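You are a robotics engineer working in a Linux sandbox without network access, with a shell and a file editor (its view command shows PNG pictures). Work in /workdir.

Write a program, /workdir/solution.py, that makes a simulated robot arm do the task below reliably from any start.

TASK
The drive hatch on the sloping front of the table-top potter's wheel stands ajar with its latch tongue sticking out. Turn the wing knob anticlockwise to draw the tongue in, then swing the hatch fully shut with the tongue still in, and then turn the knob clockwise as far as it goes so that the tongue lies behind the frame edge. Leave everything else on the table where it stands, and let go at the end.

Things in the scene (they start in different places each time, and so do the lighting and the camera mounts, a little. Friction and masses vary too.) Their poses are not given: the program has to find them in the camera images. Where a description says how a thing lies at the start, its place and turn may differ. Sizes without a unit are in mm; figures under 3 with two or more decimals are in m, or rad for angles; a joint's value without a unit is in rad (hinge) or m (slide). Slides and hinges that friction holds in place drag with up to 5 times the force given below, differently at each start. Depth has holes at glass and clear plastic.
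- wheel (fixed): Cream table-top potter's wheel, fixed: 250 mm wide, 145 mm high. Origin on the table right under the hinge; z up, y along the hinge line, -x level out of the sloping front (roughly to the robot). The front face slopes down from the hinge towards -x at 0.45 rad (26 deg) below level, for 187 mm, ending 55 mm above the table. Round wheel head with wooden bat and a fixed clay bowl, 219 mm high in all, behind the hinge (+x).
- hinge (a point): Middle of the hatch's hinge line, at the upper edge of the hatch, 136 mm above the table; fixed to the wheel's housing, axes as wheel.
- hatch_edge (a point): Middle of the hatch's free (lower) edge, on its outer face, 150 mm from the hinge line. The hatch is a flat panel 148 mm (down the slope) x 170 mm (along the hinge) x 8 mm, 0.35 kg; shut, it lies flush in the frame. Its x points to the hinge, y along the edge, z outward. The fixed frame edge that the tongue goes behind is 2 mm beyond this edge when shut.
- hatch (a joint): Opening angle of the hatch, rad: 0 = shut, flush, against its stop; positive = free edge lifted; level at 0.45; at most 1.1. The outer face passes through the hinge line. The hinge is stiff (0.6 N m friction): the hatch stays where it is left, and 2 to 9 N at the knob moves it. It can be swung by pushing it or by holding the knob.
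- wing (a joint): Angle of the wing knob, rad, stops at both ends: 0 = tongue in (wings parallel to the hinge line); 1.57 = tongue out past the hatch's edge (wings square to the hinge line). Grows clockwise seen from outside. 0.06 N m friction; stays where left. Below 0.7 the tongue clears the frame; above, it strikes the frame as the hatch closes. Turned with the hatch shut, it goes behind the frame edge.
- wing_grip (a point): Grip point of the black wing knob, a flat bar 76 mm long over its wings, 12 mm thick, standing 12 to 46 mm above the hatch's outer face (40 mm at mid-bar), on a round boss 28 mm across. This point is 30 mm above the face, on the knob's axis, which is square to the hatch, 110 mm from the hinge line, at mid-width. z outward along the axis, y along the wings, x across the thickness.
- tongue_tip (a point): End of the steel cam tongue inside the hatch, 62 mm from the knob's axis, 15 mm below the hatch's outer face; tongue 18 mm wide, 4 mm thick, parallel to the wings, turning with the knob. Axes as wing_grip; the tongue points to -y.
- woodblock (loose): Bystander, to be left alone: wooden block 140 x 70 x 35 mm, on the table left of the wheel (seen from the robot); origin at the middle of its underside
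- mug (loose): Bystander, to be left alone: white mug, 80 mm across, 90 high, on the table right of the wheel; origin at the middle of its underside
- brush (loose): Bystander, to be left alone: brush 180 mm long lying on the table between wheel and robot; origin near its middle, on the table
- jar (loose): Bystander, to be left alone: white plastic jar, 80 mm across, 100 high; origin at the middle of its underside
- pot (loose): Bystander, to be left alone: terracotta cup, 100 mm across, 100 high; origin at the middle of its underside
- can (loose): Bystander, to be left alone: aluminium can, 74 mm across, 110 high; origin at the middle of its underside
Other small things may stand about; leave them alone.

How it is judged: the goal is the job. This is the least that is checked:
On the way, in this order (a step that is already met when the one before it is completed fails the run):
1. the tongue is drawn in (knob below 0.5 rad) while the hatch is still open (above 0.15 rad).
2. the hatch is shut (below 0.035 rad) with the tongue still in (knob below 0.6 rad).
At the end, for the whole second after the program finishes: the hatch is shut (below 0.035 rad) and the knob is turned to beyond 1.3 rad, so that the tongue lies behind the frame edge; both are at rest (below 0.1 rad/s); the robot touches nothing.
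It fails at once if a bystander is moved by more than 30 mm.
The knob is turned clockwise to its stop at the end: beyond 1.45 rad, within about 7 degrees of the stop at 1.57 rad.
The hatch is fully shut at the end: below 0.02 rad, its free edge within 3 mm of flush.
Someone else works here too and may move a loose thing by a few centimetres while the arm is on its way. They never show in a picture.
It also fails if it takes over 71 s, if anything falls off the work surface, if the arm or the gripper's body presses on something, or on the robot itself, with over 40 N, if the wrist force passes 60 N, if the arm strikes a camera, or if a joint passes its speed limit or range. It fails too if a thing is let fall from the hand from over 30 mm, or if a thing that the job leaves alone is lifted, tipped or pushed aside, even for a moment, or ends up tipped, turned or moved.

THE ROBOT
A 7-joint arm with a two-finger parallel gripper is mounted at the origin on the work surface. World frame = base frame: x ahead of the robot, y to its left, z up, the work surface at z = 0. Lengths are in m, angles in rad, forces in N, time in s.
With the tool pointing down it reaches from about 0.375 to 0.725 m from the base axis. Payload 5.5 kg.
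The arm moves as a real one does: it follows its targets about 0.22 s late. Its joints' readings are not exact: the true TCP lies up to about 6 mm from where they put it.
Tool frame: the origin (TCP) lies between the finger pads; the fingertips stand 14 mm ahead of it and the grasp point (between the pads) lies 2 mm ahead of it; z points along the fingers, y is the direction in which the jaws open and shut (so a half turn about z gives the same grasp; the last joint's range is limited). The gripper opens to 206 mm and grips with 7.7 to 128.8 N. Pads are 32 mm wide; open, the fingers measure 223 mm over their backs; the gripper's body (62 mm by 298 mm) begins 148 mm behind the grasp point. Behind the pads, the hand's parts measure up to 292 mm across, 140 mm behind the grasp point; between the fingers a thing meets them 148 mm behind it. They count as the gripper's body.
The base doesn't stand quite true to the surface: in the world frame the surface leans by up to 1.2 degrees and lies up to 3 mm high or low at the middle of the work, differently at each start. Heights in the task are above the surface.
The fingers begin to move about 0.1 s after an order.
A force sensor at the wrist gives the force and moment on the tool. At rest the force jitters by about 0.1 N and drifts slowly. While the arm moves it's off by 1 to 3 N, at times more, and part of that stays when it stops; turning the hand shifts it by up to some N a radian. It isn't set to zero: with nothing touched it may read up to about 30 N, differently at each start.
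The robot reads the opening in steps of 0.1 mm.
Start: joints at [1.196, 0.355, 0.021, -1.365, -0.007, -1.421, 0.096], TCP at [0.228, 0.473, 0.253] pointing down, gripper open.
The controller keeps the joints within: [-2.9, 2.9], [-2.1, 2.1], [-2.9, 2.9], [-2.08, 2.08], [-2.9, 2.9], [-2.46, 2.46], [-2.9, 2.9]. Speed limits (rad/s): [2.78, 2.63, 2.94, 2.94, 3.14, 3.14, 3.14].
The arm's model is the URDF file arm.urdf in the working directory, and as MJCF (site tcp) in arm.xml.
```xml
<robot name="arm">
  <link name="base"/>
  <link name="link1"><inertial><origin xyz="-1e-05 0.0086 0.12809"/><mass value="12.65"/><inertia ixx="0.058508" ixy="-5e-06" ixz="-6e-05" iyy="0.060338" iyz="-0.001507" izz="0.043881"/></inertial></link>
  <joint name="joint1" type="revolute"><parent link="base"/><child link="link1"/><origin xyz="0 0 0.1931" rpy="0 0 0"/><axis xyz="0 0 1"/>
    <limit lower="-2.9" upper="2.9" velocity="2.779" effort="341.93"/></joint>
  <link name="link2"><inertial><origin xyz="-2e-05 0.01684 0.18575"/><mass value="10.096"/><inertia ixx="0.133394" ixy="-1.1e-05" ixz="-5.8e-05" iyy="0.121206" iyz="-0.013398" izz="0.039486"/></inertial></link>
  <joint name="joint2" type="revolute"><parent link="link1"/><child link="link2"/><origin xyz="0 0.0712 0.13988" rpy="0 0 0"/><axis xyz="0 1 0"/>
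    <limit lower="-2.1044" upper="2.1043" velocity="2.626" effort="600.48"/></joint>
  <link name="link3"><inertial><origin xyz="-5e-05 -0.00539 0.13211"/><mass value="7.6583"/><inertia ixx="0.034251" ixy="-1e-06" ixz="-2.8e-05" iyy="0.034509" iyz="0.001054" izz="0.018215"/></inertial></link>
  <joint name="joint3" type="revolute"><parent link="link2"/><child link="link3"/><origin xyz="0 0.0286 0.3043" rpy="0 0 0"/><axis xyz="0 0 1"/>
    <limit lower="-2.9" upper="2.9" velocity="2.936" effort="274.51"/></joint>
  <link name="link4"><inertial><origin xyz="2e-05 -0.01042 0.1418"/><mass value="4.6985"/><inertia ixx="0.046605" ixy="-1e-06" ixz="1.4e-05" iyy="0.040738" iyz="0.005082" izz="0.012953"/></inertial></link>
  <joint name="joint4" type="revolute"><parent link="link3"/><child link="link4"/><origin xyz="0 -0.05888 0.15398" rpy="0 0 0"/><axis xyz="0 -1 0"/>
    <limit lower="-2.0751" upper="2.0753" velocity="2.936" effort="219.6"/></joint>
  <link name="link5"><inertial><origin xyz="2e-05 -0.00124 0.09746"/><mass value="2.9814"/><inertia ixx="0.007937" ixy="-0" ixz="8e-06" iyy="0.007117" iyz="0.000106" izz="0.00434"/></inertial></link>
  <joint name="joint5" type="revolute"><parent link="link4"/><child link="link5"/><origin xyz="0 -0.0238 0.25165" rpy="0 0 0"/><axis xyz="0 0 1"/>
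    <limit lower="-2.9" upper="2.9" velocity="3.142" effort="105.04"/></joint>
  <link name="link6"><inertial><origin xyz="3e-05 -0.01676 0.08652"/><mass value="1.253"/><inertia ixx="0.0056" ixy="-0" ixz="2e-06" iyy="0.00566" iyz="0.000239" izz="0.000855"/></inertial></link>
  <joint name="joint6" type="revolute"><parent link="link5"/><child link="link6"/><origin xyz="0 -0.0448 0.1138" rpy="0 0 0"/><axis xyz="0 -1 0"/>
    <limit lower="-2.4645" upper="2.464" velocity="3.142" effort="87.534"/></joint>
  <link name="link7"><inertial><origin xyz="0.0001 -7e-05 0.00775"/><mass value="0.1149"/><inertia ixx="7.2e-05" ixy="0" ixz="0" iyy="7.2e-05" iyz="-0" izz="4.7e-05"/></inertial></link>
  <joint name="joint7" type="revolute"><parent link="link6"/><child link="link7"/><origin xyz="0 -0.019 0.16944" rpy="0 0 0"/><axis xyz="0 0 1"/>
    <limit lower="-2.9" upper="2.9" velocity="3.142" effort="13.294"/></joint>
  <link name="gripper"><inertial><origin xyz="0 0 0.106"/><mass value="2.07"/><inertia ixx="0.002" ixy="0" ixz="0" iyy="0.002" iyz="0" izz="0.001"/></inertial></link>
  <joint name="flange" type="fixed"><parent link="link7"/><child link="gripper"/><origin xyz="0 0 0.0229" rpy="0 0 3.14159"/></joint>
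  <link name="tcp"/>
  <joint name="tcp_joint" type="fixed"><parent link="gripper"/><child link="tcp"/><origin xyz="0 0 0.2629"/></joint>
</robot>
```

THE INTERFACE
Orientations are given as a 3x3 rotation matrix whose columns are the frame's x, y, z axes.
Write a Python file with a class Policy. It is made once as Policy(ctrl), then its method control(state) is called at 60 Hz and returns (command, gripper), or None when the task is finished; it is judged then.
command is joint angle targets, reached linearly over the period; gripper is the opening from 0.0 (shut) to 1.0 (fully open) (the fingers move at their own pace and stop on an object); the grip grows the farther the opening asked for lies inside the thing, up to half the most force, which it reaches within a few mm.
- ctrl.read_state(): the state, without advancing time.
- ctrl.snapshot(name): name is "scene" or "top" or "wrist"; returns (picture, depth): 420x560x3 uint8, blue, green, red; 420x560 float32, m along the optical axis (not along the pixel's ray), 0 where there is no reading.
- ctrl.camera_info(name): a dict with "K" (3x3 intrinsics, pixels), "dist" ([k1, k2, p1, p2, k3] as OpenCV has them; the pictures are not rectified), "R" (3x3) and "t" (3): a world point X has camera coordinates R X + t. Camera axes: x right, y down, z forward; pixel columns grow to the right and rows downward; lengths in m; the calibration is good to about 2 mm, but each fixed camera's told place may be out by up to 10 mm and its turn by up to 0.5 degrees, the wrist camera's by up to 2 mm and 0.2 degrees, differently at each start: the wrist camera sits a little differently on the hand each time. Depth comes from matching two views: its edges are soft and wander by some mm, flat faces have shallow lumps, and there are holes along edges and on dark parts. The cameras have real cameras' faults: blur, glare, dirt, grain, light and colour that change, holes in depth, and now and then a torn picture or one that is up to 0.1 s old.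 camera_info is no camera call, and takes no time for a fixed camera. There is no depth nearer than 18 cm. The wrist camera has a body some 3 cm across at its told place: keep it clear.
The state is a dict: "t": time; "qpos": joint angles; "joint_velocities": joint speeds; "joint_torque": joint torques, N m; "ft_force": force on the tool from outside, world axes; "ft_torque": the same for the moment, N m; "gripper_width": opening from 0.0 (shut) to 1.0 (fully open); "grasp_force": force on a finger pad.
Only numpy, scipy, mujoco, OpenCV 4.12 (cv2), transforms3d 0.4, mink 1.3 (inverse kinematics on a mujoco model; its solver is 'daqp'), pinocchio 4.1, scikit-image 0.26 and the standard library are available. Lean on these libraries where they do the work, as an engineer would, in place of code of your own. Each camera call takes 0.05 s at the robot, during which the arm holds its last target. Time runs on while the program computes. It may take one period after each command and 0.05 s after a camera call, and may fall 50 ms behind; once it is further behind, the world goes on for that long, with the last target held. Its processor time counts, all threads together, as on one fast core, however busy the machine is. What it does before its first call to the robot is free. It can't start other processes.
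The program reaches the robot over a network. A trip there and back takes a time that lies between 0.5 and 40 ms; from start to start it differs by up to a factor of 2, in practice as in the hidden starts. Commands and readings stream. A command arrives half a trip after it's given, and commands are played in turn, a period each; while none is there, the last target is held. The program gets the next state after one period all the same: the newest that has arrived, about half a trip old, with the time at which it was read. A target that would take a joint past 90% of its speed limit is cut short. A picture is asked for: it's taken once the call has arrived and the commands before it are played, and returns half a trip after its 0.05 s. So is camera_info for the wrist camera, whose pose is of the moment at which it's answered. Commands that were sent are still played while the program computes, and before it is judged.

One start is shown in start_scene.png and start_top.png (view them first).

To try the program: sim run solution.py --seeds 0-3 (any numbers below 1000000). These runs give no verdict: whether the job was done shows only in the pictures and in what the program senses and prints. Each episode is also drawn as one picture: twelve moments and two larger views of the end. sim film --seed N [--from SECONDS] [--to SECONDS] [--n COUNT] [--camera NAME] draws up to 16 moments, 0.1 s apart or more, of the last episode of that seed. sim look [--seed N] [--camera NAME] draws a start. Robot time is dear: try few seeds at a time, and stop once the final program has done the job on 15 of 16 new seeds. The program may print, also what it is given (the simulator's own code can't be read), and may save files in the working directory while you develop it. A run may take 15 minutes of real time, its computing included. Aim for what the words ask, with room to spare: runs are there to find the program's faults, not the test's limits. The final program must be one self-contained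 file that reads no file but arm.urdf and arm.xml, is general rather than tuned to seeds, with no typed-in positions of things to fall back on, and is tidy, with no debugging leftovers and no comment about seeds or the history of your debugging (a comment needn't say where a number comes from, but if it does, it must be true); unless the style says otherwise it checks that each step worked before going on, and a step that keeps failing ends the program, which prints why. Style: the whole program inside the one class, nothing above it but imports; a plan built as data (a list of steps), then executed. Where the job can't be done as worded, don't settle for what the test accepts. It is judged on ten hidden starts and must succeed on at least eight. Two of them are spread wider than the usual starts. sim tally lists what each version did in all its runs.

View /workdir/start_scene.png

View /workdir/start_top.png

```bash
cd /workdir; ls -la; cat arm.xml; sim --help; nproc
```

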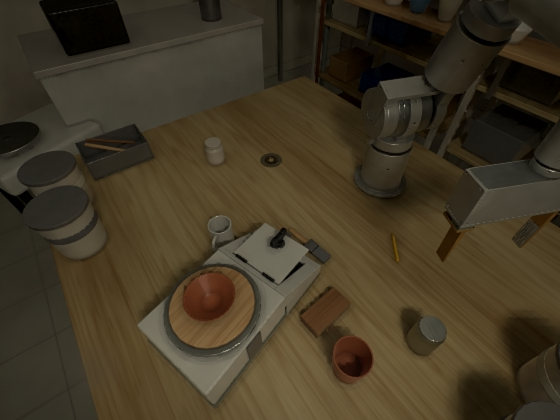

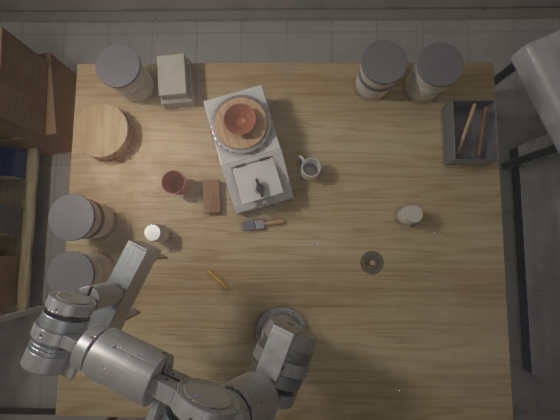

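```text
total 552
drwxr-xr-x  3 agent agent   4096 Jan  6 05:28 .
drwxr-xr-x 23 root  root    4096 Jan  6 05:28 ..
-rw-r--r--  1 agent agent   3490 Jan  1  1970 arm.urdf
-rw-r--r--  1 agent agent   2423 Jan  1  1970 arm.xml
drwxr-xr-x  2 agent agent   4096 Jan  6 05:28 pics
-rw-r--r--  1 agent agent 271771 Jan  1  1970 start_scene.png
-rw-r--r--  1 agent agent 268599 Jan  1  1970 start_top.png
<mujoco model="arm">
  <compiler angle="radian" eulerseq="XYZ"/>
  <worldbody>
    <body name="link1" pos="0 0 0.1931" euler="0 0 0">
      <joint name="joint1" axis="0 0 1" range="-2.9 2.9" armature="19.3"/>
      <inertial pos="-1e-05 0.0086 0.12809" mass="12.65" fullinertia="0.058508 0.060338 0.043881 -5e-06 -6e-05 -0.001507"/>
      <body name="link2" pos="0 0.0712 0.13988" euler="0 0 0">
        <joint name="joint2" axis="0 1 0" range="-2.1044 2.1043" armature="34.1"/>
        <inertial pos="-2e-05 0.01684 0.18575" mass="10.096" fullinertia="0.133394 0.121206 0.039486 -1.1e-05 -5.8e-05 -0.013398"/>
        <body name="link3" pos="0 0.0286 0.3043" euler="0 0 0">
          <joint name="joint3" axis="0 0 1" range="-2.9 2.9" armature="11.2"/>
          <inertial pos="-5e-05 -0.00539 0.13211" mass="7.6583" fullinertia="0.034251 0.034509 0.018215 -1e-06 -2.8e-05 0.001054"/>
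          <body name="link4" pos="0 -0.05888 0.15398" euler="0 0 0">
            <joint name="joint4" axis="0 -1 0" range="-2.0751 2.0753" armature="10.8"/>
            <inertial pos="2e-05 -0.01042 0.1418" mass="4.6985" fullinertia="0.046605 0.040738 0.012953 -1e-06 1.4e-05 0.005082"/>
            <body name="link5" pos="0 -0.0238 0.25165" euler="0 0 0">
              <joint name="joint5" axis="0 0 1" range="-2.9 2.9" armature="1.38"/>
              <inertial pos="2e-05 -0.00124 0.09746" mass="2.9814" fullinertia="0.007937 0.007117 0.00434 -0 8e-06 0.000106"/>
              <body name="link6" pos="0 -0.0448 0.1138" euler="0 0 0">
                <joint name="joint6" axis="0 -1 0" range="-2.4645 2.464" armature="0.976"/>
                <inertial pos="3e-05 -0.01676 0.08652" mass="1.253" fullinertia="0.0056 0.00566 0.000855 -0 2e-06 0.000239"/>
                <body name="link7" pos="0 -0.019 0.16944" euler="0 0 0">
                  <joint name="joint7" axis="0 0 1" range="-2.9 2.9" armature="0.0776"/>
                  <inertial pos="0.0001 -7e-05 0.00775" mass="0.1149" fullinertia="7.2e-05 7.2e-05 4.7e-05 0 0 -0"/>
                  <body name="gripper" pos="0 0 0.0229" euler="0 0 3.14159">
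                    <inertial pos="0 0 0.106" mass="2.07" diaginertia="0.002 0.002 0.001"/>
                    <site name="tcp" pos="0 0 0.2629"/>
                  </body>
                </body>
              </body>
            </body>
          </body>
        </body>
      </body>
    </body>
  </worldbody>
</mujoco>usage: sim [-h] {run,look,film,tally} ...

positional arguments:
  {run,look,film,tally}

options:
  -h, --help            show this help message and exit
4
```

```bash
cd /workdir; sim run -h; sim look -h; sim film -h; sim tally -h; ls pics; python -c "import matplotlib; print(matplotlib.__version__)"; python -V; sim look --seed 0 --camera wrist
```

```text
usage: sim run [-h] [--seeds SEEDS] [--film] program

positional arguments:
  program

options:
  -h, --help     show this help message and exit
  --seeds SEEDS
  --film
usage: sim look [-h] [--seed SEED] [--camera CAMERA]

options:
  -h, --help       show this help message and exit
  --seed SEED
  --camera CAMERA
usage: sim film [-h] [--seed SEED] [--from START] [--to STOP] [--n N]
                [--camera CAMERA]

options:
  -h, --help       show this help message and exit
  --seed SEED
  --from START
  --to STOP
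  --n N
  --camera CAMERA
usage: sim tally [-h] [program]

positional arguments:
  program

options:
  -h, --help  show this help message and exit
Python 3.13.15
picture: /workdir/pics/look_1.png
Traceback (most recent call last):
  File "<string>", line 1, in <module>
    import matplotlib; print(matplotlib.__version__)
    ^^^^^^^^^^^^^^^^^
ModuleNotFoundError: No module named 'matplotlib'
```

View /workdir/pics/look_1.png

```bash
cd /workdir; mkdir -p data; cat > probe.py <<'E'
import numpy as np, pickle, time, os
class Policy:
    def __init__(s, ctrl):
        s.c=ctrl
    def control(s, st):
        d={'st':st}
        for n in ('scene','top','wrist'):
            d[n]=(s.c.snapshot(n), s.c.camera_info(n))
            print(n,d[n][1])
        print(st)
        k=len(os.listdir('data'))
        pickle.dump(d,open(f'data/p{k}.pkl','wb'))
        return None
E
sim run probe.py --seeds 0-3; ls data
```

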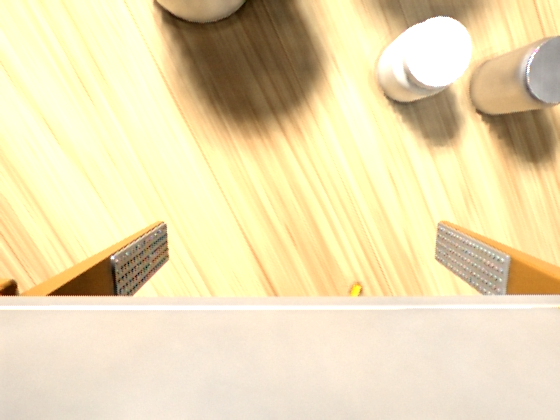

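```text
seed 0: ran (1.47 s)
  peaks (forces smoothed over 0.04 s; joint_speed as a share of its limit): {'wrist_N': 0.05, 'joint_speed': 0.0}
  printed:
    scene {'K': array([[307.76666667,   0.        , 283.56      ],
           [  0.        , 307.76666667, 205.73166667],
           [  0.        ,   0.        ,   1.        ]]), 'dist': array([0., 0., 0., 0., 0.]), 'R': array([[-0.78993414,  0.61292653,  0.01803138],
           [ 0.47423007,  0.6292965 , -0.61570428],
           [-0.38872857, -0.47781481, -0.78777098]]), 't': array([ 0.38751175, -0.16082228,  1.34015885])}
    top {'K': array([[344.40875,   0.     , 277.54   ],
           [  0.     , 343.95375, 210.83   ],
           [  0.     ,   0.     ,   1.     ]]), 'dist': array([-0.04968,  0.05976, -0.0006 ,  0.00123, -0.02101]), 'R': array([[-0.01018409, -0.99989783, -0.01003056],
           [-0.99337747,  0.01126472, -0.11434296],
           [ 0.11444426,  0.00879966, -0.9933907 ]]), 't': array([-0.00376955,  0.52941783,  1.43172419])}
    wrist {'K': array([[344.56625,   0.     , 283.035  ],
           [  0.     , 344.18125, 212.25625],
           [  0.     ,   0.     ,   1.     ]]), 'dist': array([-5.146e-02,  5.475e-02, -4.000e-05,  1.700e-04, -1.769e-02]), 'R': array([[ 9.00660810e-01, -4.34522385e-01,  6.33794073e-04],
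           [-4.26762155e-01, -8.84299390e-01,  1.89443003e-01],
           [-8.17567618e-02, -1.70894368e-01, -9.81891515e-01]]), 't': array([0.01235107, 0.49104382, 0.59854748])}
    {'t': 0.0, 'qpos': array([ 1.19549445,  0.3551763 ,  0.02127415, -1.36592471, -0.00733139,
           -1.42151449,  0.09551259]), 'joint_velocities': array([-0.00126081, -0.00050987, -0.00100248,  0.00022529,  0.00062071,
            0.00167615,  0.0002729 ]), 'joint_torque': array([-1.40209748e-01, -6.51592734e+01, -3.81690183e+00,  2.86653193e+01,
           -2.18060490e+00, -8.57664126e-02,  1.58885418e-02]), 'ft_force': array([  9.51552239,  18.67237824, -31.3006991 ]), 'ft_torque': array([ 0.43853109, -0.55355614, -0.19978038]), 'grasp_force': 0.0, 'gripper_width': 1.0000972762645914}
seed 1: ran (1.47 s)
  peaks (forces smoothed over 0.04 s; joint_speed as a share of its limit): {'wrist_N': 0.11, 'joint_speed': 0.0}
  printed:
    scene {'K': array([[307.76666667,   0.        , 283.56      ],
           [  0.        , 307.76666667, 205.73166667],
           [  0.        ,   0.        ,   1.        ]]), 'dist': array([0., 0., 0., 0., 0.]), 'R': array([[-0.77020212,  0.63754476,  0.0180382 ],
           [ 0.48540797,  0.60428611, -0.63183654],
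           [-0.41372431, -0.47788595, -0.77489174]]), 't': array([ 0.37851844, -0.18346972,  1.30944729])}
    top {'K': array([[344.40875,   0.     , 277.54   ],
           [  0.     , 343.95375, 210.83   ],
           [  0.     ,   0.     ,   1.     ]]), 'dist': array([-0.04968,  0.05976, -0.0006 ,  0.00123, -0.02101]), 'R': array([[-0.0200087 , -0.99978697, -0.00506664],
           [-0.99413086,  0.02043388, -0.10623694],
           [ 0.10631784,  0.00291124, -0.99432793]]), 't': array([0.02278345, 0.52101108, 1.45333755])}
    wrist {'K': array([[344.56625,   0.     , 283.035  ],
           [  0.     , 344.18125, 212.25625],
           [  0.     ,   0.     ,   1.     ]]), 'dist': array([-5.146e-02,  5.475e-02, -4.000e-05,  1.700e-04, -1.769e-02]), 'R': array([[ 9.00666502e-01, -4.34510591e-01,  6.30472332e-04],
           [-4.26750286e-01, -8.84305835e-01,  1.89439655e-01],
           [-8.17560060e-02, -1.70891005e-01, -9.81892163e-01]]), 't': array([0.01235365, 0.49104435, 0.59854708])}
    {'t': 0.0, 'qpos': array([ 1.19551317,  0.35517711,  0.0212654 , -1.36593157, -0.0073267 ,
           -1.42149693,  0.09549668]), 'joint_velocities': array([-1.05003986e-03, -8.30857808e-05,  1.37359911e-03,  1.44903941e-03,
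            4.40853778e-04,  6.46383161e-04,  5.31171128e-04]), 'joint_torque': array([-1.13575157e+00, -7.30435501e+01, -3.97500096e+00,  3.79226128e+01,
           -2.24776656e+00,  4.34101592e-02,  1.56070253e-02]), 'ft_force': array([  2.88658997, -17.52746128,  -8.06393029]), 'ft_torque': array([-0.18497911,  0.06321133, -0.22797799]), 'grasp_force': 0.0, 'gripper_width': 1.0000972762645914}
seed 2: ran (1.47 s)
  peaks (forces smoothed over 0.04 s; joint_speed as a share of its limit): {'wrist_N': 0.12, 'joint_speed': 0.0}
  printed:
    scene {'K': array([[307.76666667,   0.        , 283.56      ],
           [  0.        , 307.76666667, 205.73166667],
           [  0.        ,   0.        ,   1.        ]]), 'dist': array([0., 0., 0., 0., 0.]), 'R': array([[-0.78208732,  0.62311964, -0.00783196],
           [ 0.49031758,  0.60755132, -0.62487604],
           [-0.38461422, -0.49254777, -0.78068469]]), 't': array([ 0.40658931, -0.1785256 ,  1.33180765])}
    top {'K': array([[344.40875,   0.     , 277.54   ],
           [  0.     , 343.95375, 210.83   ],
           [  0.     ,   0.     ,   1.     ]]), 'dist': array([-0.04968,  0.05976, -0.0006 ,  0.00123, -0.02101]), 'R': array([[ 0.01384359, -0.99987381,  0.00779271],
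           [-0.99208691, -0.01470756, -0.12468862],
           [ 0.1247875 , -0.00600491, -0.99216532]]), 't': array([-0.01618667,  0.53381949,  1.45153258])}
    wrist {'K': array([[344.56625,   0.     , 283.035  ],
           [  0.     , 344.18125, 212.25625],
           [  0.     ,   0.     ,   1.     ]]), 'dist': array([-5.146e-02,  5.475e-02, -4.000e-05,  1.700e-04, -1.769e-02]), 'R': array([[ 9.00659589e-01, -4.34524917e-01,  6.34235176e-04],
           [-4.26765251e-01, -8.84299274e-01,  1.89436571e-01],
           [-8.17540563e-02, -1.70888533e-01, -9.81892756e-01]]), 't': array([0.01235313, 0.49105345, 0.59854226])}
    {'t': 0.0, 'qpos': array([ 1.19551099,  0.35518501,  0.02126737, -1.36591848, -0.0073386 ,
           -1.42148581,  0.09550192]), 'joint_velocities': array([ 0.00079913,  0.00052909,  0.00092502, -0.00104437,  0.00027344,
            0.0001841 ,  0.00047066]), 'joint_torque': array([ 9.77718227e-02, -7.50897427e+01, -3.79085100e+00,  3.75885771e+01,
           -2.15586576e+00, -1.08347516e-01, -2.73370786e-03]), 'ft_force': array([ -0.70802199,  -6.90388785, -26.78863846]), 'ft_torque': array([ 0.2686386 ,  0.35241177, -0.09986163]), 'grasp_force': 0.0, 'gripper_width': 1.0000972762645914}
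seed 3: ran (1.47 s)
  peaks (forces smoothed over 0.04 s; joint_speed as a share of its limit): {'wrist_N': 0.09, 'joint_speed': 0.0}
  printed:
    scene {'K': array([[307.76666667,   0.        , 283.56      ],
           [  0.        , 307.76666667, 205.73166667],
           [  0.        ,   0.        ,   1.        ]]), 'dist': array([0., 0., 0., 0., 0.]), 'R': array([[-0.78137784,  0.62377436, -0.01882091],
           [ 0.50024818,  0.60804081, -0.61647233],
           [-0.37309575, -0.49111294, -0.7871516 ]]), 't': array([ 0.40880679, -0.1827969 ,  1.31930238])}
    top {'K': array([[344.40875,   0.     , 277.54   ],
           [  0.     , 343.95375, 210.83   ],
           [  0.     ,   0.     ,   1.     ]]), 'dist': array([-0.04968,  0.05976, -0.0006 ,  0.00123, -0.02101]), 'R': array([[ 0.02360746, -0.99968201, -0.00886343],
           [-0.99328404, -0.02245004, -0.11350244],
           [ 0.11326736,  0.01148341, -0.99349818]]), 't': array([1.45376095e-03, 5.04854474e-01, 1.45460650e+00])}
    wrist {'K': array([[344.56625,   0.     , 283.035  ],
           [  0.     , 344.18125, 212.25625],
           [  0.     ,   0.     ,   1.     ]]), 'dist': array([-5.146e-02,  5.475e-02, -4.000e-05,  1.700e-04, -1.769e-02]), 'R': array([[ 9.00650769e-01, -4.34543186e-01,  6.41488178e-04],
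           [-4.26784419e-01, -8.84289998e-01,  1.89436691e-01],
           [-8.17511616e-02, -1.70890078e-01, -9.81892728e-01]]), 't': array([0.0123472 , 0.49104952, 0.59854649])}
    {'t': 0.0, 'qpos': array([ 1.19549102,  0.35518333,  0.02124992, -1.36591982, -0.00732281,
           -1.42149687,  0.09550448]), 'joint_velocities': array([ 1.12495960e-04,  7.17852795e-04, -3.24566815e-04, -6.81981156e-04,
            7.89615915e-06, -6.38602687e-04, -1.95148091e-05]), 'joint_torque': array([ 1.25780883e+00, -6.53377938e+01, -3.19849758e+00,  3.75961706e+01,
           -2.03125737e+00, -8.74439488e-02,  1.89937301e-02]), 'ft_force': array([ 8.73032586, -0.19854708,  0.49606113]), 'ft_torque': array([-0.00280128, -0.1191282 , -0.06517846]), 'grasp_force': 0.0, 'gripper_width': 1.0000972762645914}
4 run
p0.pkl
p1.pkl
p2.pkl
p3.pkl
```

```bash
cd /workdir; cat > viz.py <<'E'
import numpy as np, cv2, pickle
def cloud(depth, info):
    h,w=depth.shape
    uv=np.stack(np.meshgrid(np.arange(w),np.arange(h)),-1).reshape(-1,1,2).astype(np.float64)
    n=cv2.undistortPoints(uv,info['K'],info['dist']).reshape(h,w,2)
    P=np.dstack([n*depth[...,None],depth])
    return (P-info['t'])@info['R']
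def col(z,lo,hi,valid):
    im=cv2.applyColorMap(np.uint8(np.clip((z-lo)/(hi-lo),0,1)*255),cv2.COLORMAP_TURBO); im[~valid]=0; return im
E
python - <<'E'
from viz import *
rows=[]
for k in range(4):
    d=pickle.load(open(f'data/p{k}.pkl','rb'))
    r=[]
    for n,(x,y) in (('top',(170,60)),('scene',(140,190))):
        (im,dp),info=d[n]; P=cloud(dp,info)
        for a in (im,col(P[...,2],-.01,.24,dp>0)):
            r.append(cv2.resize(a[y:y+200,x:x+220],None,fx=2,fy=2,interpolation=cv2.INTER_NEAREST))
    rows.append(np.hstack(r))
cv2.imwrite('pics/a.png',np.vstack(rows))
import mujoco
m=mujoco.MjModel.from_xml_path('arm.xml'); D=mujoco.MjData(m); D.qpos[:]=d['st']['qpos']; mujoco.mj_forward(m,D)
R=D.site_xmat[0].reshape(3,3); p=D.site_xpos[0]; i=d['wrist'][1]
print(R,p); print(R.T@i['R'].T, R.T@(-i['R'].T@i['t']-p))
for n in('top','scene'): i=d[n][1]; print(-i['R'].T@i['t'])
E
```

View /workdir/pics/a.png

```text
[[ 4.34733003e-01  9.00559270e-01 -4.65546272e-04]
 [ 9.00558895e-01 -4.34733248e-01 -8.24823018e-04]
 [-9.45190458e-04 -6.06740487e-05 -9.99999551e-01]] [0.22803317 0.47248747 0.25209873]
[[ 2.46479604e-04 -9.82070976e-01 -1.88511374e-01]
 [ 9.99999731e-01  1.11727480e-04  7.25448123e-04]
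 [-6.91379645e-04 -1.88511502e-01  9.82070739e-01]] [ 0.07067223 -0.0127788  -0.24264503]
[0.36389335 0.00790131 1.50056018]
[0.92234355 0.49531222 0.89192923]
```

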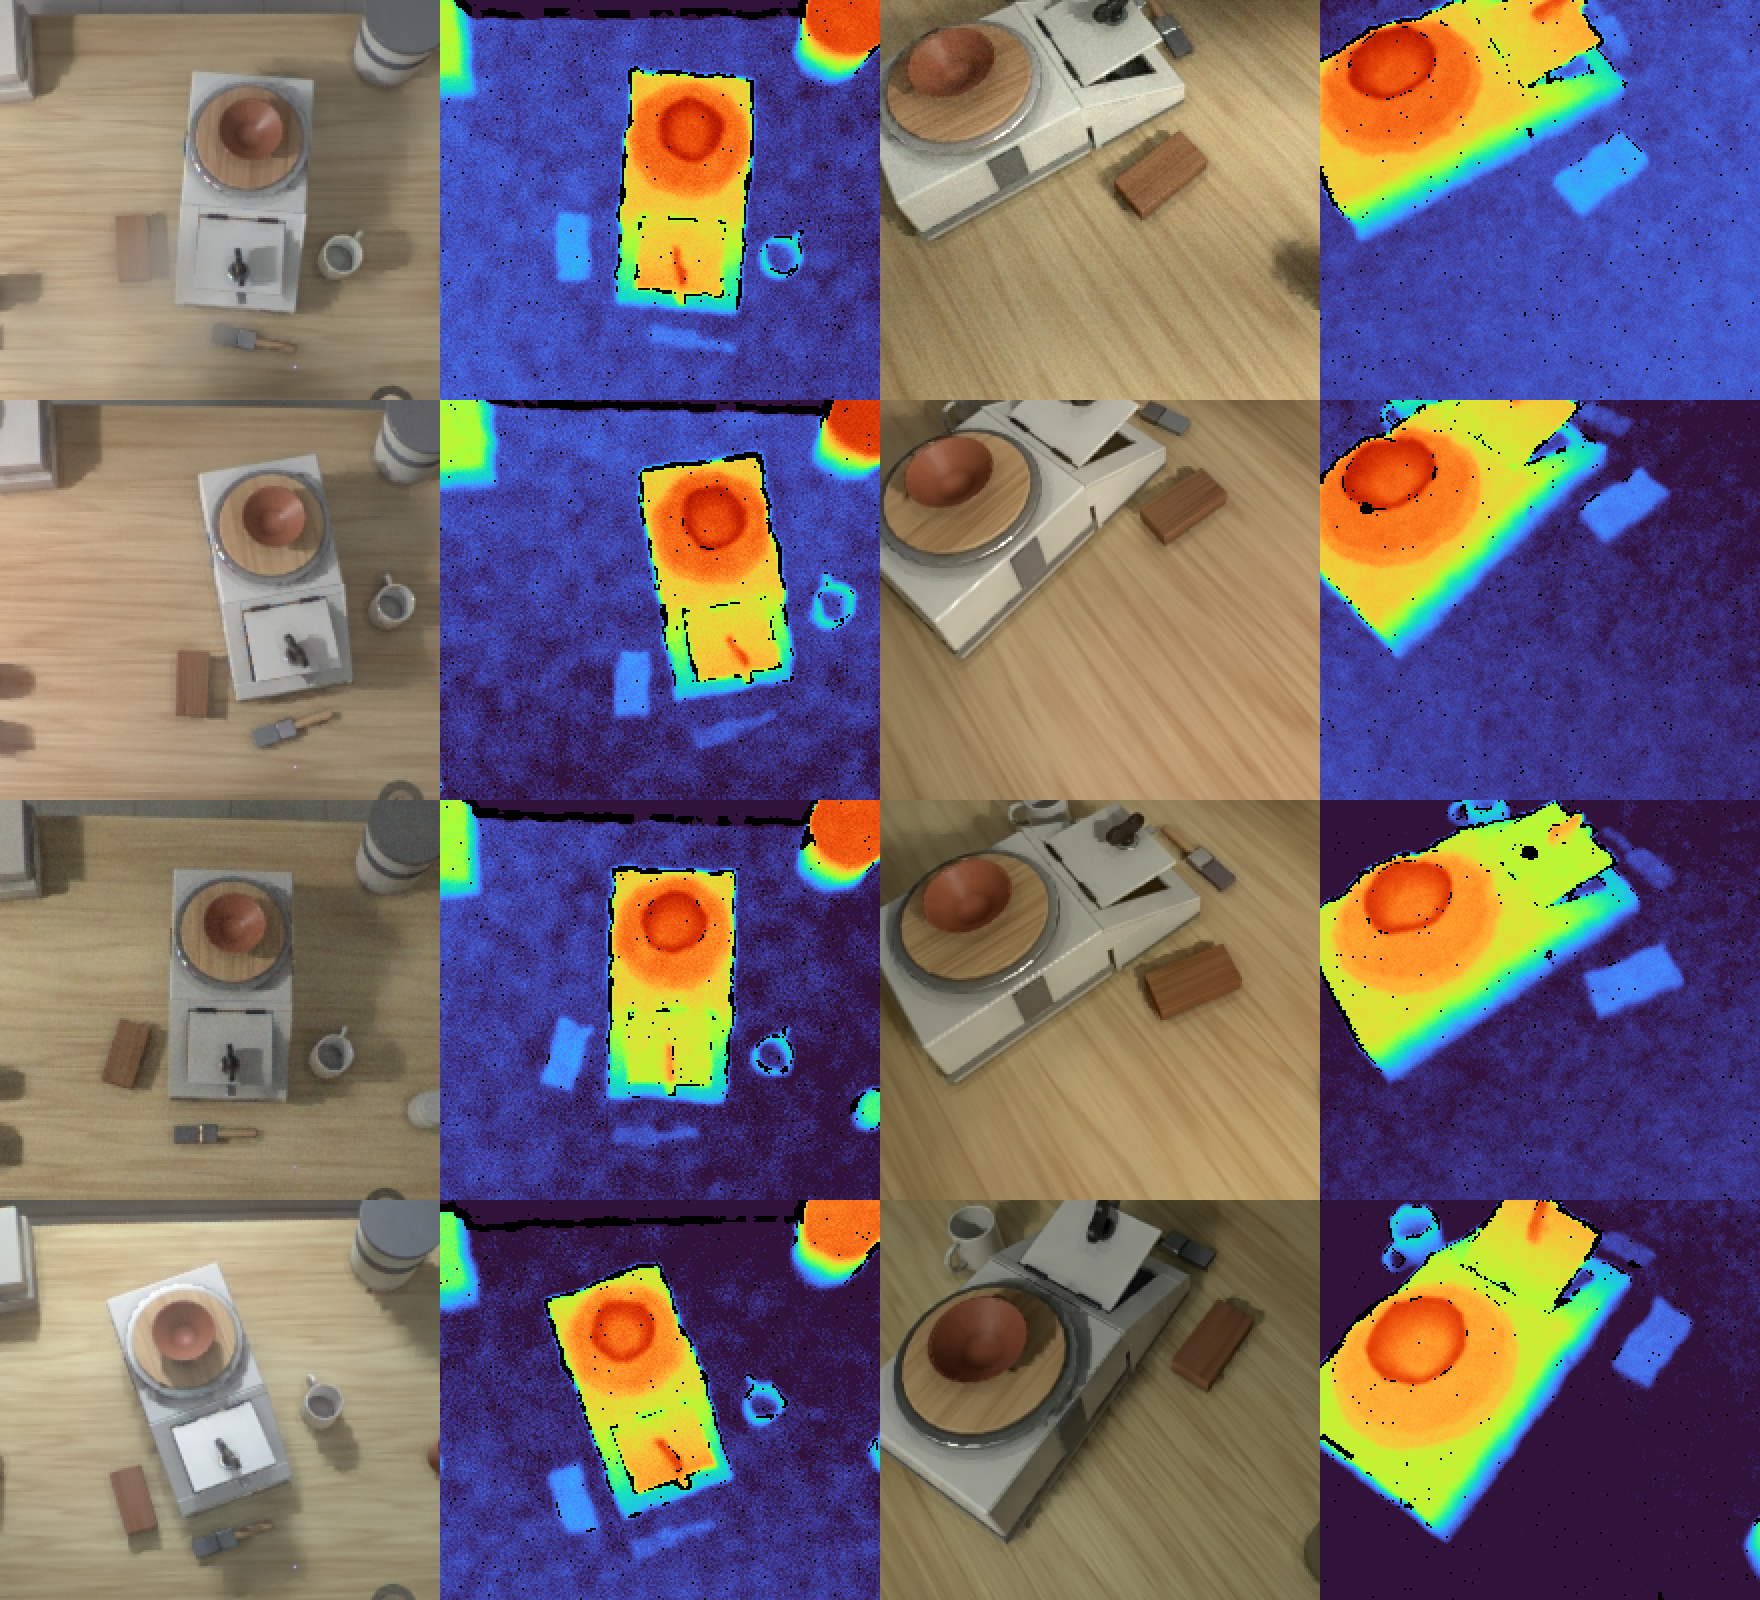

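```bash
cd /workdir; cat > t1.py <<'E'
from viz import *
for k in range(4):
    d=pickle.load(open(f'data/p{k}.pkl','rb'))
    (im,dp),info=d['top']; P=cloud(dp,info)
    Q=P[(dp>0)&(P[...,0]>.2)&(P[...,0]<.9)&(abs(P[...,1])<.6)]
    keep=abs(Q[:,2])<.04
    for tol in(.02,.01,.008):
        A=np.c_[Q[:,:2],np.ones(len(Q))]; c=np.linalg.lstsq(A[keep],Q[keep,2],rcond=None)[0]; keep=abs(A@c-Q[:,2])<tol
    H=P[...,2]-P[...,:2]@c[:2]-c[2]
    m=np.uint8((H>.045)&(H<.25)&(dp>0)); m=cv2.morphologyEx(m,cv2.MORPH_CLOSE,np.ones((3,3)))
    n,l,st,ce=cv2.connectedComponentsWithStats(m)
    print('plane',c,np.std((A@c-Q[:,2])[keep]))
    for i in range(1,n):
        if st[i,4]>3000:
            X=P[(l==i)&(dp>0)]; h=H[(l==i)&(dp>0)]
            r=cv2.minAreaRect(np.float32(X[:,:2])); print(st[i,4],np.round(r[0],3),np.round(r[1],3),r[2])
            if abs(r[0][1])<.3 and r[0][0]>.4:
                u=np.linalg.svd(X[:,:2]-X[:,:2].mean(0),full_matrices=False)[2][0]; u*=np.sign(u[0]); v=np.array([-u[1],u[0]])
                x=(X[:,:2]-r[0])@u; y=(X[:,:2]-r[0])@v
                for lo,hi in((.1,.12),(.03,.07)):
                  print([ (round(a,2),round(float(np.median(h[s])),3)) for a in np.arange(-.26,.26,.02).tolist() if (s:=(abs(x-a)<.005)&(abs(y)>lo)&(abs(y)<hi)).any()])
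E
python t1.py
```

```text
plane [-0.00222504  0.01294023  0.00952822] 0.0035978503297730956
7042 [ 0.774 -0.074] [0.274 0.517] 84.70980072021484
[(-0.26, 0.055), (-0.24, 0.063), (-0.22, 0.072), (-0.2, 0.079), (-0.18, 0.089), (-0.16, 0.102), (-0.14, 0.11), (-0.12, 0.12), (-0.1, 0.13), (-0.08, 0.141), (-0.06, 0.141), (-0.04, 0.141), (-0.02, 0.141), (-0.0, 0.144), (0.02, 0.158), (0.04, 0.167), (0.06, 0.17), (0.08, 0.168), (0.1, 0.165), (0.12, 0.156), (0.14, 0.145), (0.16, 0.143), (0.18, 0.144), (0.2, 0.139), (0.22, 0.107), (0.24, 0.078)]
[(-0.26, 0.047), (-0.24, 0.065), (-0.22, 0.154), (-0.2, 0.149), (-0.18, 0.146), (-0.16, 0.143), (-0.14, 0.143), (-0.12, 0.139), (-0.1, 0.136), (-0.08, 0.14), (-0.06, 0.143), (-0.04, 0.16), (-0.02, 0.175), (-0.0, 0.176), (0.02, 0.179), (0.04, 0.201), (0.06, 0.203), (0.08, 0.207), (0.1, 0.206), (0.12, 0.181), (0.14, 0.177), (0.16, 0.169), (0.18, 0.155), (0.2, 0.142), (0.22, 0.114)]
plane [ 1.97194623e-02 -8.47284006e-05 -9.72104218e-03] 0.003672209322148215
6876 [ 0.79  -0.109] [0.519 0.27 ] 10.691802978515625
[(-0.24, 0.058), (-0.22, 0.072), (-0.2, 0.083), (-0.18, 0.092), (-0.16, 0.102), (-0.14, 0.11), (-0.12, 0.119), (-0.1, 0.133), (-0.08, 0.142), (-0.06, 0.144), (-0.04, 0.141), (-0.02, 0.143), (-0.0, 0.152), (0.02, 0.167), (0.04, 0.17), (0.06, 0.166), (0.08, 0.169), (0.1, 0.163), (0.12, 0.159), (0.14, 0.144), (0.16, 0.141), (0.18, 0.14), (0.2, 0.134), (0.22, 0.112)]
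[(-0.26, 0.049), (-0.24, 0.093), (-0.22, 0.154), (-0.2, 0.15), (-0.18, 0.147), (-0.16, 0.144), (-0.14, 0.141), (-0.12, 0.139), (-0.1, 0.137), (-0.08, 0.142), (-0.06, 0.148), (-0.04, 0.167), (-0.02, 0.174), (-0.0, 0.178), (0.02, 0.182), (0.04, 0.199), (0.06, 0.205), (0.08, 0.202), (0.1, 0.204), (0.12, 0.18), (0.14, 0.178), (0.16, 0.167), (0.18, 0.147), (0.2, 0.138), (0.22, 0.102), (0.24, 0.07)]
plane [ 0.00709828  0.01518869 -0.00539849] 0.00364284493284721
6733 [ 0.798 -0.039] [0.277 0.519] 89.76222229003906
[(-0.26, 0.048), (-0.24, 0.064), (-0.22, 0.075), (-0.2, 0.085), (-0.18, 0.091), (-0.16, 0.102), (-0.14, 0.113), (-0.12, 0.124), (-0.1, 0.132), (-0.08, 0.142), (-0.06, 0.145), (-0.04, 0.145), (-0.02, 0.145), (-0.0, 0.145), (0.02, 0.158), (0.04, 0.171), (0.06, 0.171), (0.08, 0.172), (0.1, 0.168), (0.12, 0.161), (0.14, 0.147), (0.16, 0.143), (0.18, 0.146), (0.2, 0.143), (0.22, 0.122)]
[(-0.26, 0.057), (-0.24, 0.064), (-0.22, 0.131), (-0.2, 0.132), (-0.18, 0.133), (-0.16, 0.136), (-0.14, 0.136), (-0.12, 0.135), (-0.1, 0.136), (-0.08, 0.14), (-0.06, 0.146), (-0.04, 0.16), (-0.02, 0.176), (-0.0, 0.18), (0.02, 0.178), (0.04, 0.186), (0.06, 0.201), (0.08, 0.206), (0.1, 0.211), (0.12, 0.188), (0.14, 0.18), (0.16, 0.174), (0.18, 0.156), (0.2, 0.144), (0.22, 0.124), (0.24, 0.089)]
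plane [-0.01971254  0.00625304  0.01090824] 0.0036046222458263454
6756 [0.772 0.038] [0.507 0.273] 17.98468589782715
[(-0.24, 0.058), (-0.22, 0.066), (-0.2, 0.074), (-0.18, 0.086), (-0.16, 0.093), (-0.14, 0.104), (-0.12, 0.116), (-0.1, 0.123), (-0.08, 0.132), (-0.06, 0.141), (-0.04, 0.144), (-0.02, 0.147), (-0.0, 0.144), (0.02, 0.16), (0.04, 0.169), (0.06, 0.169), (0.08, 0.167), (0.1, 0.168), (0.12, 0.164), (0.14, 0.15), (0.16, 0.149), (0.18, 0.144), (0.2, 0.141), (0.22, 0.118), (0.24, 0.087)]
[(-0.24, 0.061), (-0.22, 0.163), (-0.2, 0.163), (-0.18, 0.159), (-0.16, 0.155), (-0.14, 0.149), (-0.12, 0.146), (-0.1, 0.14), (-0.08, 0.139), (-0.06, 0.142), (-0.04, 0.146), (-0.02, 0.169), (-0.0, 0.177), (0.02, 0.178), (0.04, 0.183), (0.06, 0.199), (0.08, 0.206), (0.1, 0.207), (0.12, 0.196), (0.14, 0.183), (0.16, 0.175), (0.18, 0.161), (0.2, 0.146), (0.22, 0.124), (0.24, 0.085)]
```

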